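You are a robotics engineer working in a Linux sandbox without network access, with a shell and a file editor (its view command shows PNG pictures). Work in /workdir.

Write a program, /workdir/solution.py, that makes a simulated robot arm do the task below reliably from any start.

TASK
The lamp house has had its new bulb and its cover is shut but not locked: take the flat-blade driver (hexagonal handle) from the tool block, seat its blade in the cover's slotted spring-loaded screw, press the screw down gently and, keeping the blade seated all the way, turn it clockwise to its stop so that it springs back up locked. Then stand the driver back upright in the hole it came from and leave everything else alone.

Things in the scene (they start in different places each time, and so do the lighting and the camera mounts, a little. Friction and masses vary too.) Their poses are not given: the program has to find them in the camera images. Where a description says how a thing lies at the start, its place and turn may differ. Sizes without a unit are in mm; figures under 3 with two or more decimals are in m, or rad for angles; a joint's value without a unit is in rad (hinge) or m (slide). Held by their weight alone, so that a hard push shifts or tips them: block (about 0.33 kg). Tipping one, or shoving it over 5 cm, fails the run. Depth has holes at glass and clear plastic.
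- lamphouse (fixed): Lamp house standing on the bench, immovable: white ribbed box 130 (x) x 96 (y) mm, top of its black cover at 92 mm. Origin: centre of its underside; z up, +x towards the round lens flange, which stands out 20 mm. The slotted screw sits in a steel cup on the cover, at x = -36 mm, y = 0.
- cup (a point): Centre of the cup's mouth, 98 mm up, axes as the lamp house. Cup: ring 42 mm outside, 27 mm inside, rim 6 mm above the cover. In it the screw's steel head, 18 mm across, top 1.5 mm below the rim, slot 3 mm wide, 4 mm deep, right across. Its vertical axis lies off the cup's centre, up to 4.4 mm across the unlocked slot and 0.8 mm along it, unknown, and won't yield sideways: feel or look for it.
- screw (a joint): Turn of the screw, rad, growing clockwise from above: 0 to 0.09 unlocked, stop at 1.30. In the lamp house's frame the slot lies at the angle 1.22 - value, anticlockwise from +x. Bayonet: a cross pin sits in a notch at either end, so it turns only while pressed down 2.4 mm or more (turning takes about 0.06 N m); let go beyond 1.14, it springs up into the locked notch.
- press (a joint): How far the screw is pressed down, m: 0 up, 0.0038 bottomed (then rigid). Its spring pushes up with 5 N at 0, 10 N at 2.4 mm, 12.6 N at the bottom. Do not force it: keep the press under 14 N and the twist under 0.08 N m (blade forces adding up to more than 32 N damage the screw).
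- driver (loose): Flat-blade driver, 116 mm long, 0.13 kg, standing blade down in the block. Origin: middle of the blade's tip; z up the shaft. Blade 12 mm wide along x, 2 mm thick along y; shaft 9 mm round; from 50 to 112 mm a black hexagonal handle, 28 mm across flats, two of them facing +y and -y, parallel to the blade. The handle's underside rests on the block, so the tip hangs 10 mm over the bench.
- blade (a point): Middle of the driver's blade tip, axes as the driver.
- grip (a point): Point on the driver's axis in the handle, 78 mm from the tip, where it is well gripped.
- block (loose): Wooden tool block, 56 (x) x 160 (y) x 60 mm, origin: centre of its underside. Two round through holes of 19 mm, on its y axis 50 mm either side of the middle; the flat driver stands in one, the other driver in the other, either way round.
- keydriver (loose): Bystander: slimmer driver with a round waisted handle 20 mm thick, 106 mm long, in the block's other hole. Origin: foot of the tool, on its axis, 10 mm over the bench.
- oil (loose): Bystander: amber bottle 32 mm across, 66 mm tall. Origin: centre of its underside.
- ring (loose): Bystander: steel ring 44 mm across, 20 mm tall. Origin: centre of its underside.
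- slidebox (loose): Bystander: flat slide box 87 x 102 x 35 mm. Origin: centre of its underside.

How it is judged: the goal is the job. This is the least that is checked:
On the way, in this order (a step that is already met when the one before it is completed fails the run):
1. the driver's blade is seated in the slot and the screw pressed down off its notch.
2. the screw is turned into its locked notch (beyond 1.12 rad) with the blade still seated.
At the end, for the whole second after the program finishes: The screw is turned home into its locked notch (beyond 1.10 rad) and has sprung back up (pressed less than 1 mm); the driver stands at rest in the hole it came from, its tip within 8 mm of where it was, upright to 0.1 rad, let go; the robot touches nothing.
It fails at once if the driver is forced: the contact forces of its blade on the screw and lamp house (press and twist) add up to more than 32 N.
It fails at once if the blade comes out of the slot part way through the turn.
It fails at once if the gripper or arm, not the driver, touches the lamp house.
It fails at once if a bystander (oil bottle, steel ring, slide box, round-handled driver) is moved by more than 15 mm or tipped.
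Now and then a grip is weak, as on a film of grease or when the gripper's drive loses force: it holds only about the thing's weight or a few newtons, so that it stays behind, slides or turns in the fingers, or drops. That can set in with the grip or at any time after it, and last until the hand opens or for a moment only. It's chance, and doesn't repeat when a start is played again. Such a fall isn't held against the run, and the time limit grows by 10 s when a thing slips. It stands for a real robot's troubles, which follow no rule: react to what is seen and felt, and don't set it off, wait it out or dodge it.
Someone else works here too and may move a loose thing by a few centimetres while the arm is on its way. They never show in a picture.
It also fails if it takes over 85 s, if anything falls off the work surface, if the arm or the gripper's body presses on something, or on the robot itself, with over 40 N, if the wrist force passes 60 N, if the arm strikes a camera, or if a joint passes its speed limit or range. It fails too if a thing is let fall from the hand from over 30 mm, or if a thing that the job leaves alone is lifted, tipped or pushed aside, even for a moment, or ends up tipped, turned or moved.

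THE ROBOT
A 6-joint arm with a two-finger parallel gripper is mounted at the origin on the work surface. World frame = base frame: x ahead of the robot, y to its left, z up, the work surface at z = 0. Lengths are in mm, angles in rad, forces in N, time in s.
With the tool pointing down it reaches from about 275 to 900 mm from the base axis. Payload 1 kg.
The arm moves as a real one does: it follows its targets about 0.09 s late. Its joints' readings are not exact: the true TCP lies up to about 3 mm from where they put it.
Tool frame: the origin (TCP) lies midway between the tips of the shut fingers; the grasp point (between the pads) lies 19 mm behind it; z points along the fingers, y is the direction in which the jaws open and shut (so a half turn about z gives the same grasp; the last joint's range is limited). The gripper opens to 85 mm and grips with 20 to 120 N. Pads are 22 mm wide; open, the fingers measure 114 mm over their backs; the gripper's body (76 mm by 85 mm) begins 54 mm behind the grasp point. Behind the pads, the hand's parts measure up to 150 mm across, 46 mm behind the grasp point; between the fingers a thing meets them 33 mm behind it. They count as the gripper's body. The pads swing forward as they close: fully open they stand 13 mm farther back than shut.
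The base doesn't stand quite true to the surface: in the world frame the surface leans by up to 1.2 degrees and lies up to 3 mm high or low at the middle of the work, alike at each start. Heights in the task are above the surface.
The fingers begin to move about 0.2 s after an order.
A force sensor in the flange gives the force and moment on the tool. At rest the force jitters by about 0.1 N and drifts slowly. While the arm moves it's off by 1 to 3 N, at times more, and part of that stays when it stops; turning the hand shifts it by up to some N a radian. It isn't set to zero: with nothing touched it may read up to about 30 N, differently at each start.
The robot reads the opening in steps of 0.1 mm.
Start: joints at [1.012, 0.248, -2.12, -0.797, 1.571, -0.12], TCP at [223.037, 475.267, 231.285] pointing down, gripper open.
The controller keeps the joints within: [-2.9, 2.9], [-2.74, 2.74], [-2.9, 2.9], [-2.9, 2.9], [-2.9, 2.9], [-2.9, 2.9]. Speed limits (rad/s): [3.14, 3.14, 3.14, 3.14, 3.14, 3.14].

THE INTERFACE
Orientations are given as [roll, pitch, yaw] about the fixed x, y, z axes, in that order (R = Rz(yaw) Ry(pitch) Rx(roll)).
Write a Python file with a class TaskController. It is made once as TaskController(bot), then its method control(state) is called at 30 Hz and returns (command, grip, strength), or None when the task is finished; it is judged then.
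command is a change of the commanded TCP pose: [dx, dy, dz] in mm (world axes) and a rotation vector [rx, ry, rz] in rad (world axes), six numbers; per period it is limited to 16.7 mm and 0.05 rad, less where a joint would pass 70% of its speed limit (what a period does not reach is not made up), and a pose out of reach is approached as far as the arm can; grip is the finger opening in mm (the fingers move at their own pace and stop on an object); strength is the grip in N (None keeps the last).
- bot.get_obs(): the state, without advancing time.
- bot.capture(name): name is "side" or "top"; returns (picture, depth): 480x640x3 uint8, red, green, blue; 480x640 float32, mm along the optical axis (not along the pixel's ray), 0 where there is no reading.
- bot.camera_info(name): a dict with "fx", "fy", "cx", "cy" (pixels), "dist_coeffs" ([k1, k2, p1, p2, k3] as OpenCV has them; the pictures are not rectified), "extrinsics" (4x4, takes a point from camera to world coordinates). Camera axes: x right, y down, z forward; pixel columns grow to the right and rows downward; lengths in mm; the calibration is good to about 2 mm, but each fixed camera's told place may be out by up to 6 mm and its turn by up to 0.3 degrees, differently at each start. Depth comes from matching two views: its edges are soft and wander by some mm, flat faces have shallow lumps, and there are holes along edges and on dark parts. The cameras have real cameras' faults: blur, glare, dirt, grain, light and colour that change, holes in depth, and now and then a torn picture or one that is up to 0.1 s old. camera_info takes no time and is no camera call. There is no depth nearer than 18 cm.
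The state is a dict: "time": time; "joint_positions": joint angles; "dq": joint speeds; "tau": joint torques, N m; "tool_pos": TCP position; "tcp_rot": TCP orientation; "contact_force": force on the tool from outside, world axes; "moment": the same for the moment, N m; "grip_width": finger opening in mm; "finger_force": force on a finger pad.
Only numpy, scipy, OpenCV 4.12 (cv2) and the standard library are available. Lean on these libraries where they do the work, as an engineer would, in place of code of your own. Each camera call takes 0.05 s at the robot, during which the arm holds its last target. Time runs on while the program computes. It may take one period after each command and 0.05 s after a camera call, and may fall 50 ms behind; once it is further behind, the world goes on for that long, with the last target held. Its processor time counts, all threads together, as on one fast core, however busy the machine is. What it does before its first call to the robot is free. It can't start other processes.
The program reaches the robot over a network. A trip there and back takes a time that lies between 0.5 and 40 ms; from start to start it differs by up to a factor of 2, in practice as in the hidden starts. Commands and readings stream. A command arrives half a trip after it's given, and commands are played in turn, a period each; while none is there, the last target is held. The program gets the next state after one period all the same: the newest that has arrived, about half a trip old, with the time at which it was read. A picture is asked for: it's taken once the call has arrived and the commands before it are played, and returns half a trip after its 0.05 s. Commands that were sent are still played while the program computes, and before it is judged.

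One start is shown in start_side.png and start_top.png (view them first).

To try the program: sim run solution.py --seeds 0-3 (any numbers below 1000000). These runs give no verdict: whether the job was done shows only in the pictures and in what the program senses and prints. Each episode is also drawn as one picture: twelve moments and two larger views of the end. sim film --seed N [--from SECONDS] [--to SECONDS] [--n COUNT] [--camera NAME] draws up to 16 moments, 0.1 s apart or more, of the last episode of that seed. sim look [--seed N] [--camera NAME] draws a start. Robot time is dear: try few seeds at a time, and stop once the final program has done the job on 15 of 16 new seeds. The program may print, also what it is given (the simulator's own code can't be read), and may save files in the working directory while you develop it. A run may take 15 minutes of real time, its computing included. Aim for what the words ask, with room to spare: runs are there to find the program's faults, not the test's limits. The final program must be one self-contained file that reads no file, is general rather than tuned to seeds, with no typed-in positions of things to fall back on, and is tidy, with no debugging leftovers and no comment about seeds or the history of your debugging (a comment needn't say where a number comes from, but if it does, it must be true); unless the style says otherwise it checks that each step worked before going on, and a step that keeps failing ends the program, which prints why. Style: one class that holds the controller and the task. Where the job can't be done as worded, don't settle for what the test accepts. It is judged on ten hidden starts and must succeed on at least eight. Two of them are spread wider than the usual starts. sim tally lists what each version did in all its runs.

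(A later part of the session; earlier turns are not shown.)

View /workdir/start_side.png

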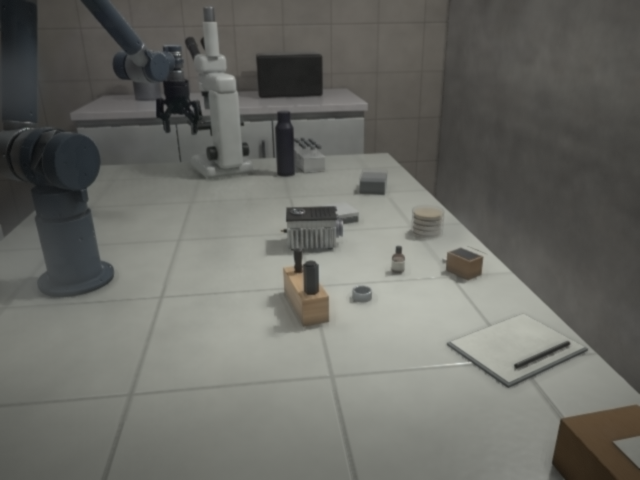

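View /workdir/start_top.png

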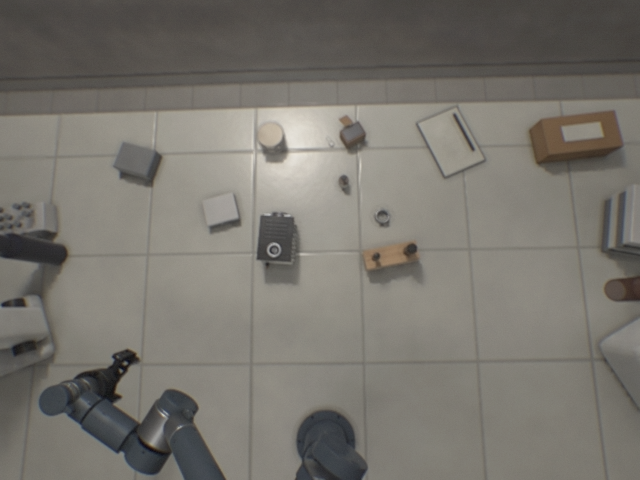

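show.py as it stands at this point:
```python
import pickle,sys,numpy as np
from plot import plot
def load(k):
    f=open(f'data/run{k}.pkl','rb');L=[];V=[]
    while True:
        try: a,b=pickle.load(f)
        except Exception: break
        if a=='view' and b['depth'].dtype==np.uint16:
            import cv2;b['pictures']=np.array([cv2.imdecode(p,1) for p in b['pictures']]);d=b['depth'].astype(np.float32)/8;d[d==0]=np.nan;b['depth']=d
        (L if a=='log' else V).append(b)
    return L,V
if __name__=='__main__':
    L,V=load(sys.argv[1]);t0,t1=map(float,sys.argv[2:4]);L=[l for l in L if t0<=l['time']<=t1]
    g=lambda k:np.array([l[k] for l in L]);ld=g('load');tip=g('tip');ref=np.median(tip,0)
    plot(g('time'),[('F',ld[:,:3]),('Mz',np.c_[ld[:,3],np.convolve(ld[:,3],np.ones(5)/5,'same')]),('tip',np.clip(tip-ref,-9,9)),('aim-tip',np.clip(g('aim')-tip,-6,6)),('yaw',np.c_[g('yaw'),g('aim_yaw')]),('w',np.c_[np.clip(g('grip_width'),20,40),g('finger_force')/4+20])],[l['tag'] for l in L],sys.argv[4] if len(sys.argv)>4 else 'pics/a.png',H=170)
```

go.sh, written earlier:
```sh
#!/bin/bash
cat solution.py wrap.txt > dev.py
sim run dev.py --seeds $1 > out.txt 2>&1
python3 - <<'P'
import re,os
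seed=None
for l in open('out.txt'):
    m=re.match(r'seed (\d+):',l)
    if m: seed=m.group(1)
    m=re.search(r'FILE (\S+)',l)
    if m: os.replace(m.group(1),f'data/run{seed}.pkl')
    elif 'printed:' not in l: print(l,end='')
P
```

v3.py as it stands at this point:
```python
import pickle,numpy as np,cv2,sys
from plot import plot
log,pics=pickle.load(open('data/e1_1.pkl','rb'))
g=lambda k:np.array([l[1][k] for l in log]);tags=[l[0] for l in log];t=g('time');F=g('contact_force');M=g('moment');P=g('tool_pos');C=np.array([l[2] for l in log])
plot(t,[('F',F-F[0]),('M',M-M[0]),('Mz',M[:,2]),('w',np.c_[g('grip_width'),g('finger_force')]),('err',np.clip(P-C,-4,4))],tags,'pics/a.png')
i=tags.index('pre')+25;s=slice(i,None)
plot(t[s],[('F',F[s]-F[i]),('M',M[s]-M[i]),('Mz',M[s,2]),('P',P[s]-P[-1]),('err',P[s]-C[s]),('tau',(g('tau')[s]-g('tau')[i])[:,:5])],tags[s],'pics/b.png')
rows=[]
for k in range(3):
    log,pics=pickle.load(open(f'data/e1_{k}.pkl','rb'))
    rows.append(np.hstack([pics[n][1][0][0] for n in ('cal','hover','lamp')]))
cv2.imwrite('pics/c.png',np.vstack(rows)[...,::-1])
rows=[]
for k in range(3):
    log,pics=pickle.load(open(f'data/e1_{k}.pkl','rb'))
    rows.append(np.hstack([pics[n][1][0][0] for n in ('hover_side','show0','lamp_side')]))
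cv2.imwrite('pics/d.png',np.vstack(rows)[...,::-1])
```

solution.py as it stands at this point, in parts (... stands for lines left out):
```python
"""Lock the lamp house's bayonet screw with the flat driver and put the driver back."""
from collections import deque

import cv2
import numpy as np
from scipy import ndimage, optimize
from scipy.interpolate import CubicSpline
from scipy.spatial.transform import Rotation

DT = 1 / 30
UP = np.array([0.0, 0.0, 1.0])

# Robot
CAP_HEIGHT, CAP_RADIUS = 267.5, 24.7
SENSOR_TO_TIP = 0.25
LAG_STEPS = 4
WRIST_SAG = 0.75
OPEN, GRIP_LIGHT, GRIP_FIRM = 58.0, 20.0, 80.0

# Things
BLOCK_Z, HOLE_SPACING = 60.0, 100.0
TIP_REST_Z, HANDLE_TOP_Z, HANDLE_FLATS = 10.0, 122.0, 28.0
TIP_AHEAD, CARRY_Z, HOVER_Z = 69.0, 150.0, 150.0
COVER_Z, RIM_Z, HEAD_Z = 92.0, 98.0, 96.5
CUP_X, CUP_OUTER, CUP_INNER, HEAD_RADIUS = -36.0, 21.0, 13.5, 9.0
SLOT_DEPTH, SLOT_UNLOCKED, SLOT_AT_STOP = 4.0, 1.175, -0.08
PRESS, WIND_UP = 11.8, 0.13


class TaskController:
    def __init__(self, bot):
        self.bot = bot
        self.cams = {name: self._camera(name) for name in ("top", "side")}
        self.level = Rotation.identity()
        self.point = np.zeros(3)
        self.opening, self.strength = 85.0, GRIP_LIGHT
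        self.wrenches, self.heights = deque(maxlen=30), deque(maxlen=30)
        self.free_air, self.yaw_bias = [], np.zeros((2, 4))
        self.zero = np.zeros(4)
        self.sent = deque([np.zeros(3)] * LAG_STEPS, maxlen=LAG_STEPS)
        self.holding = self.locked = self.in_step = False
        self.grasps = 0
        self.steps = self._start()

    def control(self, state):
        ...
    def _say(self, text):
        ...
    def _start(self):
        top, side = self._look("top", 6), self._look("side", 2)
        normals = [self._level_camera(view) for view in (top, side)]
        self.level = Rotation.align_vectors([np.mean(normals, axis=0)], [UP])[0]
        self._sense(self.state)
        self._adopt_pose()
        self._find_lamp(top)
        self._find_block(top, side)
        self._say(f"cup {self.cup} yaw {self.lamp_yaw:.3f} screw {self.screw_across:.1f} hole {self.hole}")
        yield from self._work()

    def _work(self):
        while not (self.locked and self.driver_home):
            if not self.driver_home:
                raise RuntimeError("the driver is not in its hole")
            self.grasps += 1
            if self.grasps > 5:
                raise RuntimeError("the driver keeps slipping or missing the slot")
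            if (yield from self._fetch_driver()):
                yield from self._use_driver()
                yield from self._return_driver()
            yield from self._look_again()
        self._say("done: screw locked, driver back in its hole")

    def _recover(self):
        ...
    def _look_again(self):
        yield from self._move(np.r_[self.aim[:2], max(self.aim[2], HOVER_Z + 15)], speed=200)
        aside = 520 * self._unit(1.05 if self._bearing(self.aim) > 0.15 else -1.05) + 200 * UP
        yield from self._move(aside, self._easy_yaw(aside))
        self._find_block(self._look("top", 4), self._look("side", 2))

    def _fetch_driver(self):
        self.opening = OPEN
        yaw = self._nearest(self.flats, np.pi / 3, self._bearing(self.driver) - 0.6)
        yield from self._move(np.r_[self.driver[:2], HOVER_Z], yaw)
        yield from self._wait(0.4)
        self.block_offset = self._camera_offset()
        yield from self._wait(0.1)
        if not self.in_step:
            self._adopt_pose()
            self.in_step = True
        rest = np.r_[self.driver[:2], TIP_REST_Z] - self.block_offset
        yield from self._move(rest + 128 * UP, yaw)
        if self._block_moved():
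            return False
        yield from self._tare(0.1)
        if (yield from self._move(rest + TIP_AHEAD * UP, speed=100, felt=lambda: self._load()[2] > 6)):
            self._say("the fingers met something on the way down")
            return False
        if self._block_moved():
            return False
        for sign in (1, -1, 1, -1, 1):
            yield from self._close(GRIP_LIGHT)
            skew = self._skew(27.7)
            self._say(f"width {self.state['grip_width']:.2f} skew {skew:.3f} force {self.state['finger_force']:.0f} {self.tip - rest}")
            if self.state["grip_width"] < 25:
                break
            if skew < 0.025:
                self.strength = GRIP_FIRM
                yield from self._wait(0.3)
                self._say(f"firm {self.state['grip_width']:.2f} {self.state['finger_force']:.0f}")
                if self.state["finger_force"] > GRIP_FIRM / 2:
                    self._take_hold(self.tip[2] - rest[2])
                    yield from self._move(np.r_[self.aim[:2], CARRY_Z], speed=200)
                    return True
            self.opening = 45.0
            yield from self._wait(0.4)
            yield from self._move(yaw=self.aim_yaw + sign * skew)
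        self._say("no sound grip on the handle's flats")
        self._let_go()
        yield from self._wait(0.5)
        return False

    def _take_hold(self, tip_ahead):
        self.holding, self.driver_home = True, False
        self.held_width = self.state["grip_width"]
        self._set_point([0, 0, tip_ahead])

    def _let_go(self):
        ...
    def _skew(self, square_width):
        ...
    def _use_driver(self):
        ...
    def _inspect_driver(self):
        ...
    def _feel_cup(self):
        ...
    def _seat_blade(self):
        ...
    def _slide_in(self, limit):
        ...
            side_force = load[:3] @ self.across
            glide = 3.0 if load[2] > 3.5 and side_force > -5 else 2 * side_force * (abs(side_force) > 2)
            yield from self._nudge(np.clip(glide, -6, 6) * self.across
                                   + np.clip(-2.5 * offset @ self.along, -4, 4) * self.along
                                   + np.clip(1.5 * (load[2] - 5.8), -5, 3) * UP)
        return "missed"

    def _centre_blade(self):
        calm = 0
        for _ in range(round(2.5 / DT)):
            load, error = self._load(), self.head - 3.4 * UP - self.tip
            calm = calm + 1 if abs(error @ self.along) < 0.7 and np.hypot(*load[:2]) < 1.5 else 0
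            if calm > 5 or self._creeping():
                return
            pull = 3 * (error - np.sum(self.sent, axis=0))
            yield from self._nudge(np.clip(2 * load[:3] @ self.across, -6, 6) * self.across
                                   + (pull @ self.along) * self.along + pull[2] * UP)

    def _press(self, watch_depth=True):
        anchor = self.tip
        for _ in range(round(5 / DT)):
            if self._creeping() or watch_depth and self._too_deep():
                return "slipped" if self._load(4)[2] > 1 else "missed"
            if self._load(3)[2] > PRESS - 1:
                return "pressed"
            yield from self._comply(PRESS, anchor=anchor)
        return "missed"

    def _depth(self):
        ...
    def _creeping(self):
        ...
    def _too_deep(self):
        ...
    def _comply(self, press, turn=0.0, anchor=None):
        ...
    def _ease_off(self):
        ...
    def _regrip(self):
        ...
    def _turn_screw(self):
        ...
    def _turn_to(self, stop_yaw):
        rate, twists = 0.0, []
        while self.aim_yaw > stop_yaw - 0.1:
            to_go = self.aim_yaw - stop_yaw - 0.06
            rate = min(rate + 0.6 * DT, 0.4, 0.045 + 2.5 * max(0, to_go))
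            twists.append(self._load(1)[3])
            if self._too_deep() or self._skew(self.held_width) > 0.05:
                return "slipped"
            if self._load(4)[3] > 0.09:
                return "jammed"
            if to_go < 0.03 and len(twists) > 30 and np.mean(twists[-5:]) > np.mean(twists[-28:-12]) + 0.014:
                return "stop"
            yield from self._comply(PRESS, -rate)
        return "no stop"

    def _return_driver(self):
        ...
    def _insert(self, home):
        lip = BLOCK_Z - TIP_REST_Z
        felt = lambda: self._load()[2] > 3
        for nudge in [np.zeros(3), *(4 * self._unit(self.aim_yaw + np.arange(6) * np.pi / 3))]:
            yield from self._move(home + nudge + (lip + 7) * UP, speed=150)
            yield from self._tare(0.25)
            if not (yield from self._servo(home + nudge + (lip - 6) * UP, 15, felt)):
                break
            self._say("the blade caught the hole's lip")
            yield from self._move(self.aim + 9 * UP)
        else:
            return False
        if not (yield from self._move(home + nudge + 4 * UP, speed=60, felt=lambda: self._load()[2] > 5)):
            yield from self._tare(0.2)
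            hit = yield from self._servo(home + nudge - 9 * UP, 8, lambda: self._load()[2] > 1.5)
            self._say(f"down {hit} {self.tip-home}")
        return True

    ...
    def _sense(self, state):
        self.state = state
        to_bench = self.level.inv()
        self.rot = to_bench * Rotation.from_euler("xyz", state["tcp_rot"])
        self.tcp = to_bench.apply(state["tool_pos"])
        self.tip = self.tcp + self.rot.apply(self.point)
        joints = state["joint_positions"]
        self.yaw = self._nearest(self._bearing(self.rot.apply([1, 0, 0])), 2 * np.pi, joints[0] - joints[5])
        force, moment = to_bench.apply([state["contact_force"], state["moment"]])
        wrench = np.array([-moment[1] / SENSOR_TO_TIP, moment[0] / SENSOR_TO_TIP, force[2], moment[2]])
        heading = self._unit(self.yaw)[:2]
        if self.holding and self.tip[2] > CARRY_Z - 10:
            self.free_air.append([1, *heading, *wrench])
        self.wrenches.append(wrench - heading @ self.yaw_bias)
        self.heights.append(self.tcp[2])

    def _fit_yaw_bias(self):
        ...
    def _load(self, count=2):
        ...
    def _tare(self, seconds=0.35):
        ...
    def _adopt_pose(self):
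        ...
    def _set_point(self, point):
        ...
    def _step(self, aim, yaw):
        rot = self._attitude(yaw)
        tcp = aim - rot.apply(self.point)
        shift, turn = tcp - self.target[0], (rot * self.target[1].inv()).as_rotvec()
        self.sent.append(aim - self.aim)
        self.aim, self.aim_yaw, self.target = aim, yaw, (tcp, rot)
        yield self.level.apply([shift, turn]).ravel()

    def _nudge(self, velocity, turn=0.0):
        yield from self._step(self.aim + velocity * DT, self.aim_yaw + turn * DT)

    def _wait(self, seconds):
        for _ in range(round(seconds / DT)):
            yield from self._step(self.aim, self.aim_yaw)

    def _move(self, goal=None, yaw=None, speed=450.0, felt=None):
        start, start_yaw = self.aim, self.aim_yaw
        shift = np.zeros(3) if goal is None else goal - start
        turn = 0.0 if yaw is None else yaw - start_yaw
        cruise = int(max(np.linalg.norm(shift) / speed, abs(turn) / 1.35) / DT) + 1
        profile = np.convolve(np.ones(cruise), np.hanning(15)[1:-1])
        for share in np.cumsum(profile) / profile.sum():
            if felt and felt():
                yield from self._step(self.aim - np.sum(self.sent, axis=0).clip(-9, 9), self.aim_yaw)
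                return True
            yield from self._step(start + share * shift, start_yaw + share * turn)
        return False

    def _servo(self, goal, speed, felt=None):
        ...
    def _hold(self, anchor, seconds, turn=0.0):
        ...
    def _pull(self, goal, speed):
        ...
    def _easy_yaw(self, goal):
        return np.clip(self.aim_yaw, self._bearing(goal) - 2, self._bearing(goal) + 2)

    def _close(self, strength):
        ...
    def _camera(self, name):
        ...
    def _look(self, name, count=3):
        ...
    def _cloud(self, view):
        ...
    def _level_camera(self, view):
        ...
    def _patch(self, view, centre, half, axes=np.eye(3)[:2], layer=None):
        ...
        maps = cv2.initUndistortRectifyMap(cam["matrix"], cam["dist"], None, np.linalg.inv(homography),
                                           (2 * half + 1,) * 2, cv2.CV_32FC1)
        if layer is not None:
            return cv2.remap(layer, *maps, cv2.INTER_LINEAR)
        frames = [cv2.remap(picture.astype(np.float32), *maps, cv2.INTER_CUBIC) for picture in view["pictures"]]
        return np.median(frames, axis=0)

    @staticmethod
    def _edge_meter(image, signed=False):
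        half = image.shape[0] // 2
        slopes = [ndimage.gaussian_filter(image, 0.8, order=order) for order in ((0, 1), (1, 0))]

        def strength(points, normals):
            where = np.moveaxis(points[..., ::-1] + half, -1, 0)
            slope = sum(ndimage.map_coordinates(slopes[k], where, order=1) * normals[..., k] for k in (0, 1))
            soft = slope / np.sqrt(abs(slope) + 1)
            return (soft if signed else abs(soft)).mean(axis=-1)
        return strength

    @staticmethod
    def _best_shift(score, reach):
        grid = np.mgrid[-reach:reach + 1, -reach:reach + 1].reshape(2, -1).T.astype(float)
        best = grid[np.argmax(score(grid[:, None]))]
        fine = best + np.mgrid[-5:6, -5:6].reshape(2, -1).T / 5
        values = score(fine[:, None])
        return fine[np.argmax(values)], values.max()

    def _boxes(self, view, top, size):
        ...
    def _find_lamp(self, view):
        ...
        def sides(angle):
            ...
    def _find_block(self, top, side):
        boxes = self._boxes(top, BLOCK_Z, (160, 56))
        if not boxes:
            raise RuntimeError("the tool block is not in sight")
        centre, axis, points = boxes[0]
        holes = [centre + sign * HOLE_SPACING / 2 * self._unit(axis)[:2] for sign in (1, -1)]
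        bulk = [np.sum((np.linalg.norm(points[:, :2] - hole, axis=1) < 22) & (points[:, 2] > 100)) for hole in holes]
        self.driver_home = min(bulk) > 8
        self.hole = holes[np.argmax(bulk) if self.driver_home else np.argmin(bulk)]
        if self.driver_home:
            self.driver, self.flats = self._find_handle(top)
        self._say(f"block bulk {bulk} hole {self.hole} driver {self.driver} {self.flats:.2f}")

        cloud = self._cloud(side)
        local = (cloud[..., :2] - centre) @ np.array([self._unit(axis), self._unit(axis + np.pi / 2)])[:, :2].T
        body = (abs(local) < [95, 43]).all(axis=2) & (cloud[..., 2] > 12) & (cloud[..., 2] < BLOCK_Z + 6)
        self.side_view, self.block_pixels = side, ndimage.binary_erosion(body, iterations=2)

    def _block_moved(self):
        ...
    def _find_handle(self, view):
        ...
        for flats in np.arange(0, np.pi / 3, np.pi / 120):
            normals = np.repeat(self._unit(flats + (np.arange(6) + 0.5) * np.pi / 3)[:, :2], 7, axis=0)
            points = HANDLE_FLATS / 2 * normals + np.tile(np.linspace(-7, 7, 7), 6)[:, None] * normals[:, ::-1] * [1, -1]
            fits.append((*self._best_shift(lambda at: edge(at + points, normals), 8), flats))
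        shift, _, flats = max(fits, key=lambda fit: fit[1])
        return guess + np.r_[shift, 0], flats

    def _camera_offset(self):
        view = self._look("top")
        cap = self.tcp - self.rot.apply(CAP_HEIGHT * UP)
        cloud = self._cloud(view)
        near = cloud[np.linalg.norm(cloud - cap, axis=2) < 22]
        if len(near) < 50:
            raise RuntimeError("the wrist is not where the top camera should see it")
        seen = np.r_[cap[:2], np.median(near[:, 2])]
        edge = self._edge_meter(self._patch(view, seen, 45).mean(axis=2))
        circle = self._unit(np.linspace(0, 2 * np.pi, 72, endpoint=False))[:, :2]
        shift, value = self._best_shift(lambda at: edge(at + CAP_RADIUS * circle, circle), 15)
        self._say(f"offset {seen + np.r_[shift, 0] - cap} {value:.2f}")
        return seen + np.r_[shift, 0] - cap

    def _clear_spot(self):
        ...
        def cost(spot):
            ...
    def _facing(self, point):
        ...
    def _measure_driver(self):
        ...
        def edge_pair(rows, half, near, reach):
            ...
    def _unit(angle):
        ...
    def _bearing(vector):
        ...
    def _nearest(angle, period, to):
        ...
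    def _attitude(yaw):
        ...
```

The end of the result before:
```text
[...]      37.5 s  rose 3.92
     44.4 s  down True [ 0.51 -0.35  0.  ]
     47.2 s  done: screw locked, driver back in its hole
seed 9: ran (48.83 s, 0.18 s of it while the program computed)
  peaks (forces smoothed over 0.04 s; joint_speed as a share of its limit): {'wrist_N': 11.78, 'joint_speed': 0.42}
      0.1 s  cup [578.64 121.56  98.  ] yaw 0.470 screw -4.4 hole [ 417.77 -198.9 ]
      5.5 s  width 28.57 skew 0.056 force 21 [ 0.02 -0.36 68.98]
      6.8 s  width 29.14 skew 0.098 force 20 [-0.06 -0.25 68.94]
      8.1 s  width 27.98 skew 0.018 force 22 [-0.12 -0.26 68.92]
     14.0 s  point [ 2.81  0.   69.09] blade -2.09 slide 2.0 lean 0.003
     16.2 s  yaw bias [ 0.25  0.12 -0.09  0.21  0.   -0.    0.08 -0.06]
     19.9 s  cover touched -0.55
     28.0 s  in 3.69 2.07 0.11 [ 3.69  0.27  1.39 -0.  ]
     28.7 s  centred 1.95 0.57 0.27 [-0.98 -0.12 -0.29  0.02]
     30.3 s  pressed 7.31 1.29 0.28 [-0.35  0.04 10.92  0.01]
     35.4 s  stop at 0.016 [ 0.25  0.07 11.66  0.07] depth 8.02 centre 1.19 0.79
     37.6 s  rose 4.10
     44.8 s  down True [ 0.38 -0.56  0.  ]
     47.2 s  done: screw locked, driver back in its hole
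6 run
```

```bash
cd /workdir; python3 show.py 5 22 37 pics/a.png; cat > v9.py <<'E'
from show import *
import cv2
ks=sys.argv[1:];im=np.full((len(ks)*160,1500,3),255,np.uint8)
for r,k in enumerate(ks):
    L,V=load(k);L=[l for l in L if 'turn' in l['tag']];
    if not L: continue
    m=np.array([l['load'][3] for l in L]);f=np.array([l['load'][2] for l in L]);y=np.array([l['yaw'] for l in L]);e=np.argmin(y);sm=np.convolve(m,np.ones(5)/5,'same')
    for v in (0,.04,.08): cv2.line(im,(0,int(r*160+140-v*1400)),(1500,int(r*160+140-v*1400)),(200,200,200))
    X=1100+(np.arange(len(L))-e)*5
    for Y,c in ((m,(180,180,255)),(sm,(0,0,0)),((f-6)/100,(255,0,0))): cv2.polylines(im,[np.c_[X,r*160+140-Y*1400].astype(np.int32)],False,c)
    cv2.putText(im,f'{k} maxM {sm.max():.3f} maxF {np.convolve(f,np.ones(3)/3).max():.1f}',(0,r*160+15),0,.5,(0,0,0))
cv2.imwrite('pics/b.png',im)
E
python3 v9.py 4 5 6 7 8 9
```

View /workdir/pics/a.png

View /workdir/pics/b.png

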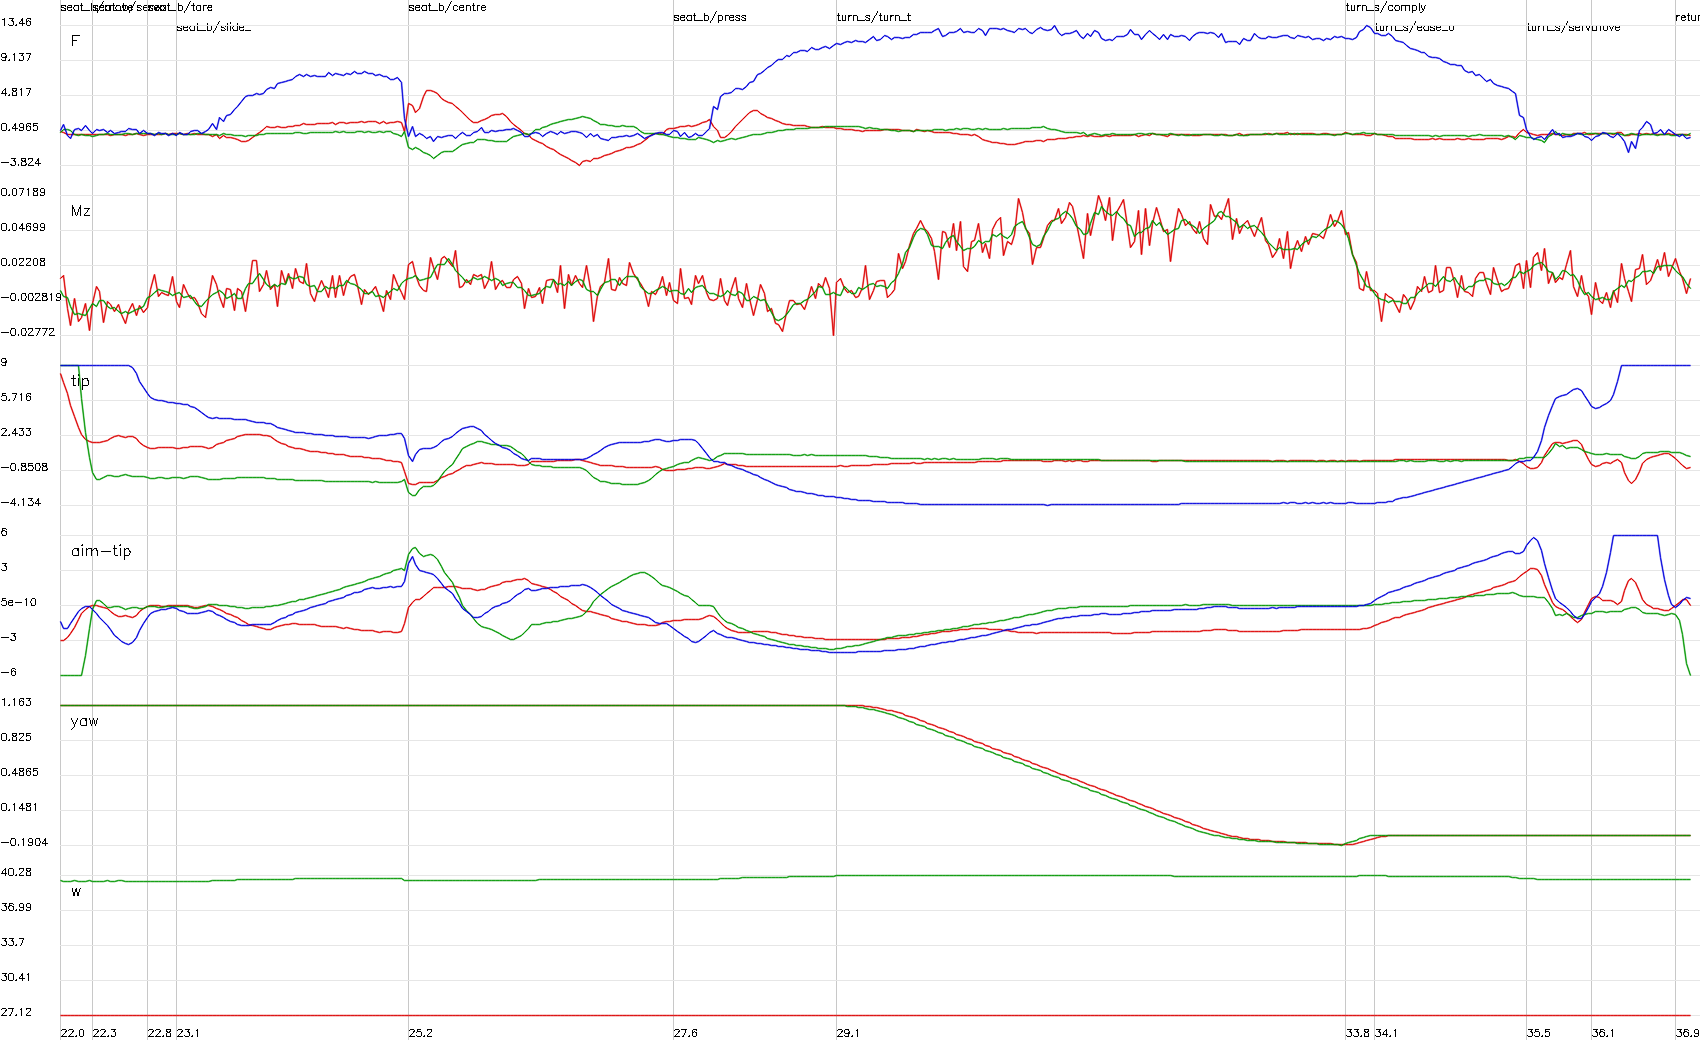

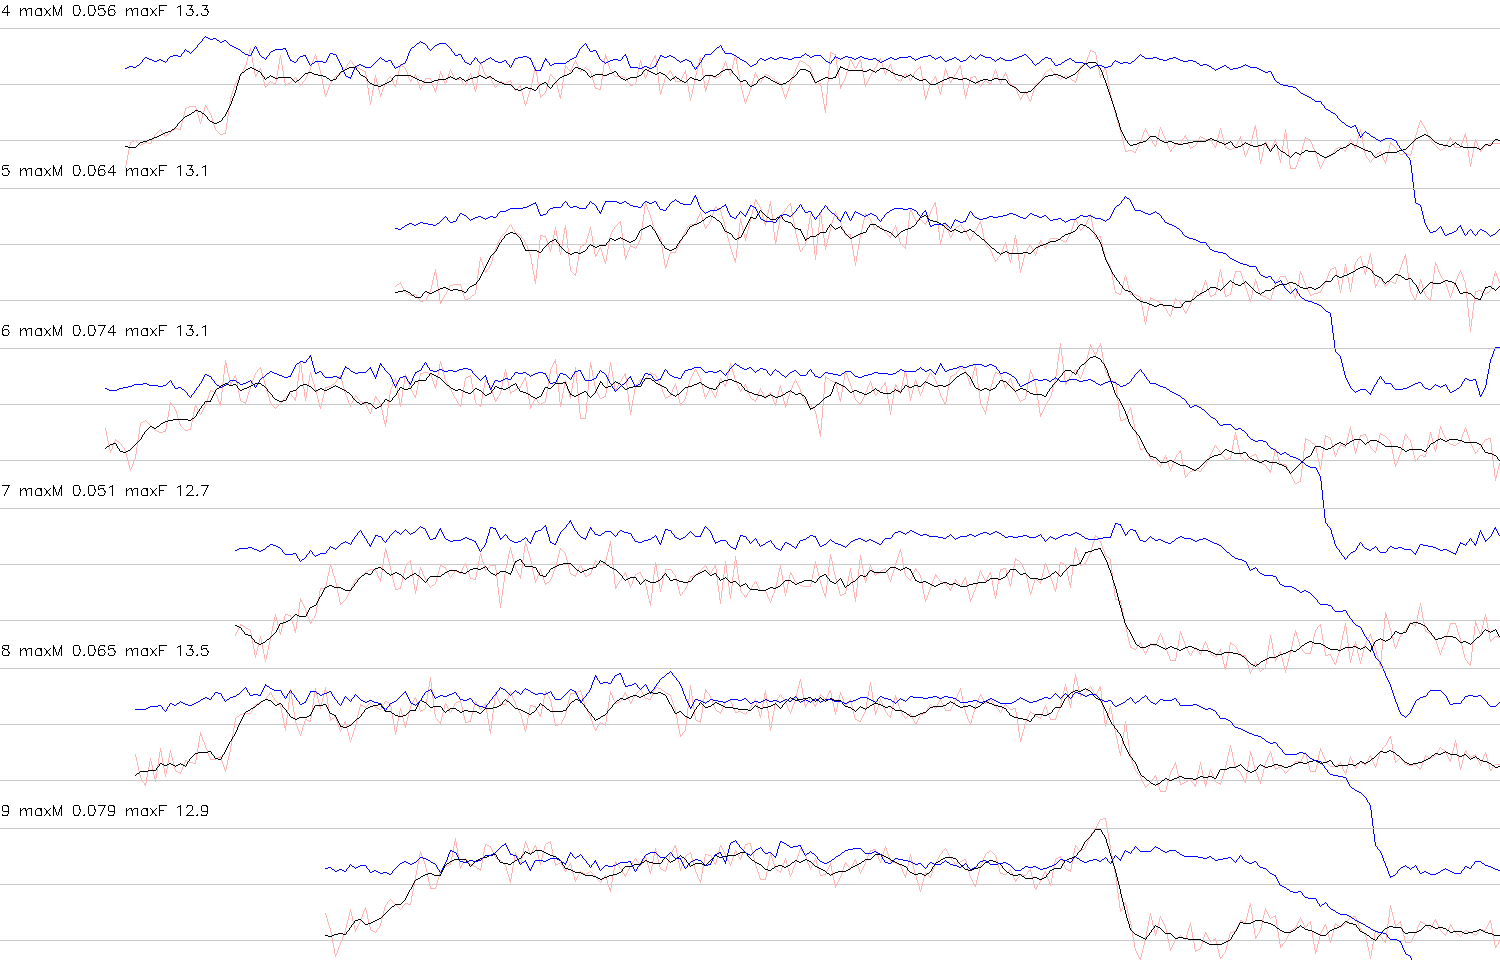

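```bash
cd /workdir; python3 - <<'E'
s=open('solution.py').read()
def rep(a,b):
    global s
    assert a in s,a
    s=s.replace(a,b)
def between(a,b,new):
    global s
    i=s.index(a);j=s.index(b,i);s=s[:i]+new+s[j:]
between("    def _centre_blade","    def _press",'''    def _centre_blade(self):
        found = (self.tip - self.head) @ self.across - 0.7 * (self._load()[:3] @ self.across < -0.3)
        shift = self.head + found * self.across - 3.6 * UP - self.aim
        calm = 0
        for tick in range(round(2 / DT)):
            load = self._load()
            calm = calm + 1 if abs((self.tip - self.head) @ self.along) < 0.8 and np.hypot(*load[:2]) < 2 else 0
            if tick > 10 and calm > 3 or self._creeping():
                return
            yield from self._nudge(shift / (6 * DT) if tick < 6 else
                                   (tick > 10) * (load[:3] @ self.across) * self.across)

''')
between("            if to_go < 0.03 and len","                return \"stop\"",'''            if to_go < 0.02 and len(twists) > 25 and np.mean(twists[-5:]) > np.median(twists[-70:-8]) + 0.017:
''')
rep("self.holding = self.locked = self.in_step = False","self.holding = self.locked = False")
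rep('''        if not self.in_step:
            self._adopt_pose()
            self.in_step = True
''','''        self._adopt_pose()
''')
rep("        self._find_lamp(top)\n","        self.first_heights = self._cloud(top)[..., 2]\n        self._find_lamp(top)\n")
between("        while not (self.locked and","        self._say(\"done",'''        while not (self.locked and self.driver_home):
            self.grasps += 1
            if self.grasps > 6:
                raise RuntimeError("the driver keeps slipping or missing the slot")
            if not self.driver_home:
                if (yield from self._pick_up_fallen()):
                    yield from self._return_driver()
            elif (yield from self._fetch_driver()):
                yield from self._use_driver()
                yield from self._return_driver()
            yield from self._look_again()
''')
rep("yield from self._move(aside, self._easy_yaw(aside))","yield from self._move(aside, self._easy_yaw(aside), lean=0.0)")
rep('''        return np.clip(self.aim_yaw, self._bearing(goal) - 2, self._bearing(goal) + 2)''','''        return self.aim_yaw + self._bearing(goal) - self._bearing(self.aim)''')
rep('''    def _take_hold(self, tip_ahead):''','''    def _pick_up_fallen(self):
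        handle, heading = self._find_fallen()
        spot = self._free_ground(handle)
        self._say(f"the driver lies at {handle} {heading:.2f}; spot {spot}")
        yaw = self._nearest(heading, np.pi, self._bearing(handle))
        towards_tip = np.sign(np.cos(heading - yaw))
        self.opening = 50.0
        yield from self._move(np.r_[handle[:2], HOVER_Z + 15], yaw)
        yield from self._wait(0.3)
        offset = self._camera_offset()
        grasp = handle - offset - 7 * UP
        yield from self._move(grasp + 40 * UP, speed=200)
        yield from self._tare(0.1)
        if (yield from self._move(grasp, speed=60, felt=lambda: self._load()[2] > 5)):
            return False
        yield from self._close(GRIP_FIRM / 2)
        self._say(f"width {self.state['grip_width']:.1f}")
        if self.state["grip_width"] < 25:
            self._let_go()
            return False
        self._take_hold([0, 0, 0])
        yield from self._move(np.r_[self.aim[:2], CARRY_Z], speed=250)

        yaw = self._nearest(self._bearing(spot) + np.pi / 2, np.pi, self._easy_yaw(spot))
        ground = spot - offset[2] * UP
        yield from self._move(ground + CARRY_Z * UP, yaw)
        yield from self._move(ground + 16 * UP, speed=250)
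        yield from self._tare(0.1)
        yield from self._move(ground + 7 * UP, speed=25, felt=lambda: self._load()[2] > 3)
        self._let_go()
        yield from self._wait(0.3)
        yield from self._move(ground + 16 * UP, lean=-towards_tip * np.pi / 4)
        yield from self._servo(ground + 10.5 * UP, 25)
        yield from self._close(GRIP_FIRM / 2)
        self._say(f"width {self.state['grip_width']:.1f} {self.tip-ground}")
        if self.state["grip_width"] < 25:
            self._let_go()
            return False
        tip = np.r_[self.tcp[:2], ground[2] + HANDLE_FLATS / 2] + towards_tip * HANDLE_MIDDLE * self._unit(yaw)
        self._take_hold(self.rot.inv().apply(tip - self.tcp))
        yield from self._move(np.r_[self.aim[:2], CARRY_Z], speed=250)
        yield from self._move(lean=towards_tip * np.pi / 4)
        return True

    def _take_hold(self, tip):''')
rep("self._set_point([0, 0, tip_ahead])","self._set_point(tip)")
rep("self._take_hold(self.tip[2] - rest[2])","self._take_hold([0, 0, self.tip[2] - rest[2]])")
rep("TIP_AHEAD, CARRY_Z","HANDLE_MIDDLE = 82.0\nTIP_AHEAD, CARRY_Z")
rep("        self.point = np.zeros(3)\n","        self.point, self.lean = np.zeros(3), 0.0\n")
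rep("        rot = self._attitude(yaw)\n",'        rot = Rotation.from_euler("xyz", [np.pi, self.lean, yaw])\n')
s=s[:s.index("\n    @staticmethod\n    def _attitude")]
between("    def _move(","        profile =",'''    def _move(self, goal=None, yaw=None, speed=450.0, felt=None, lean=None):
        start, start_yaw, start_lean = self.aim, self.aim_yaw, self.lean
        shift = np.zeros(3) if goal is None else goal - start
        turn = 0.0 if yaw is None else yaw - start_yaw
        tilt = 0.0 if lean is None else lean - start_lean
        cruise = int(max(np.linalg.norm(shift) / speed, np.hypot(turn, 1.3 * tilt) / 1.35) / DT) + 1
''')
rep("            yield from self._step(start + share * shift","            self.lean = start_lean + share * tilt\n            yield from self._step(start + share * shift")
rep("if self.holding and self.tip[2] > CARRY_Z - 10:","if self.holding and self.lean == 0 and self.tip[2] > CARRY_Z - 10:")
rep("self.lean = start_lean + share * tilt","self.lean = round(start_lean + share * tilt, 9)")
rep("self.side_view, self.block_pixels = side,","self.top_view, self.side_view = top, side\n        self.block_pixels =")
rep('''    def _camera_offset(self):''','''    def _find_fallen(self):
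        cloud = self._cloud(self.top_view)
        rise = np.nan_to_num(cloud[..., 2] - self.first_heights)
        labels, count = ndimage.label(ndimage.binary_opening((rise > 19) & (rise < 50) & (cloud[..., 2] < 140)))
        for index in range(1, count + 1):
            points = cloud[labels == index]
            if not 80 < len(points) < 400:
                continue
            centre = points.mean(axis=0)
            variances, axes = np.linalg.eigh(np.cov(points[:, :2].T))
            width, length = np.sqrt(12 * variances)
            self._say(f"blob {len(points)} {centre} {width:.0f} {length:.0f}")
            if 18 < width < 40 and 52 < length < 85:
                break
        else:
            raise RuntimeError("the driver is neither in its hole nor anywhere in sight")
        sideways, lengthways = np.moveaxis((cloud[..., :2] - centre[:2]) @ axes, -1, 0)
        shaft = (abs(sideways) < 8) & (abs(lengthways) > 42) & (abs(lengthways) < 78)
        heading = self._bearing(axes[:, 1] * np.sign(np.clip(rise, 0, 20)[shaft] @ np.sign(lengthways[shaft])))
        handle = np.r_[centre[:2], np.percentile(points[:, 2], 70) - HANDLE_FLATS / 2]
        above = cloud[..., 2] - handle[2]
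        at_fingers = (abs(lengthways) < 14) & (abs(sideways) > 24) & (abs(sideways) < 42) & (above > -3)
        at_knuckles = (abs(lengthways) < 40) & (abs(sideways) < 72) & (above > 50)
        if np.sum(at_fingers | at_knuckles) > 10:
            raise RuntimeError("the fallen driver lies too close to something to be picked up")
        return handle, heading

    def _free_ground(self, near):
        cloud = self._cloud(self.top_view)[::2, ::2]
        things = cloud[(abs(cloud[..., 2]) > 10) & (cloud[..., 2] < 140)][:, :2]
        spots = np.concatenate([reach * self._unit(np.linspace(-0.9, 0.7, 33)) for reach in (430, 480, 530, 580)])
        room = KDTree(things).query(spots[:, :2])[0]
        return spots[np.argmax(10 * np.minimum(room, 130) - np.linalg.norm(spots - near, axis=1))]

    def _camera_offset(self):''')
rep("from scipy.spatial.transform","from scipy.spatial import KDTree\nfrom scipy.spatial.transform")
rep('''            yield from self._move(home + nudge + (lip + 7) * UP, speed=150)
            yield from self._tare(0.25)''','''            yield from self._move(home + nudge + (lip + 7) * UP, speed=130, felt=lambda: self._load()[2] > 7)
            yield from self._tare(0.25)''')
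rep('''        felt = lambda: self._load()[2] > 3
''','''        felt = lambda: self._load()[2] > 3
        yield from self._tare(0.1)
''')
open('solution.py','w').write(s)
E
cat > inject.txt <<'E'

_Logged=TaskController
class TaskController(_Logged):
    """fault injection: MODE picked per scene"""
    def control(s,st):
        r=super().control(st)
        if r is None: return r
        if not hasattr(s,'t0'): s.t0=None;s.done=False;s.plan=PLANS[min(PLANS,key=lambda k:abs(k-s.cup[0]))];print('PLAN',s.plan)
        g=s.steps;names=[]
        while g is not None and hasattr(g,'gi_code'): names.append(g.gi_code.co_name);g=g.gi_yieldfrom
        phase,delay,opening,dur=s.plan
        if s.t0 is None and phase in names and s.holding: s.t0=st['time']+delay
        if s.t0 is not None and not s.done and st['time']>s.t0:
            if st['time']>s.t0+dur or s.opening>0: s.done=True
            else: return r[0],opening,r[2]
        return r
E
cat > goi.sh <<'E'
#!/bin/bash
sed "s#cat solution.py wrap.txt#cat solution.py wrap.txt plans.txt inject.txt#" go.sh > /tmp/g.sh; bash /tmp/g.sh $1
E
chmod +x goi.sh
echo "PLANS={576.3:('_inspect_driver',0.9,40,0.5),612.7:('_feel_cup',1.2,40,0.5),536.8:('_return_driver',0.6,40,0.5)}" > plans.txt; ./goi.sh 4-6
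```

```text
seed 4: ran (15.45 s, 0.19 s of it while the program computed)
  peaks (forces smoothed over 0.04 s; joint_speed as a share of its limit): {'wrist_N': 3.69, 'joint_speed': 0.58}
      0.1 s  cup [576.32 169.75  98.  ] yaw -0.221 screw -3.2 hole [ 629.52 -263.67]
    PLAN ('_inspect_driver', 0.9, 40, 0.5)
      5.7 s  width 28.13 skew 0.027 force 23 [ 0.36  0.1  69.27]
      7.0 s  width 27.84 skew 0.009 force 22 [ 0.28  0.13 69.17]
     10.3 s  the driver has left the hand
     12.2 s  blob 155 [ 444.46 -722.14   25.87] 23 64
     12.2 s  the driver lies at [ 444.46 -722.14   13.64] 1.35; spot [ 424.38 -395.35    0.  ]
     14.0 s  giving up: the wrist is not where the top camera should see it
seed 5: ran (17.53 s, 0.19 s of it while the program computed)
  peaks (forces smoothed over 0.04 s; joint_speed as a share of its limit): {'wrist_N': 3.25, 'joint_speed': 0.46}
      0.1 s  cup [612.7 185.4  98. ] yaw -0.014 screw -4.4 hole [ 578.66 -218.46]
    PLAN ('_feel_cup', 1.2, 40, 0.5)
      5.6 s  width 27.70 skew 0.000 force 25 [ 0.41 -0.14 69.34]
     11.5 s  point [ 1.45  0.   69.47] blade 0.00 slide -2.0 lean 0.002
     13.5 s  the driver has left the hand
     15.9 s  blob 124 [645.89 100.69  24.56] 22 60
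     15.9 s  giving up: the fallen driver lies too close to something to be picked up
seed 6: ran (41.88 s, 0.2 s of it while the program computed)
  peaks (forces smoothed over 0.04 s; joint_speed as a share of its limit): {'wrist_N': 12.37, 'joint_speed': 0.42}
      0.1 s  cup [536.79 137.61  98.  ] yaw 0.073 screw -0.4 hole [586.35 -26.42]
    PLAN ('_return_driver', 0.6, 40, 0.5)
      5.2 s  width 27.84 skew 0.009 force 23 [ 0.35 -0.41 69.3 ]
     11.5 s  point [ 0.5   0.   69.44] blade -2.09 slide -2.0 lean -0.000
     13.7 s  yaw bias [ 0.44  0.04  0.06  0.31 -0.    0.   -0.2   0.01]
     17.3 s  cover touched -0.44
     24.5 s  in 3.44 1.07 -2.18 [ 2.5  -0.31  1.21  0.03]
     25.1 s  centred 3.88 0.73 -0.70 [ 0.82 -1.11  2.86  0.02]
     26.4 s  pressed 7.27 0.69 0.01 [ 0.57  0.9  10.93  0.02]
     32.7 s  stop at -0.034 [ 0.1  -0.01 11.54  0.08] depth 7.52 centre 0.91 -0.35
     34.6 s  rose 3.72
     37.7 s  the driver has left the hand
     40.3 s  done: screw locked, driver back in its hole
3 run
```

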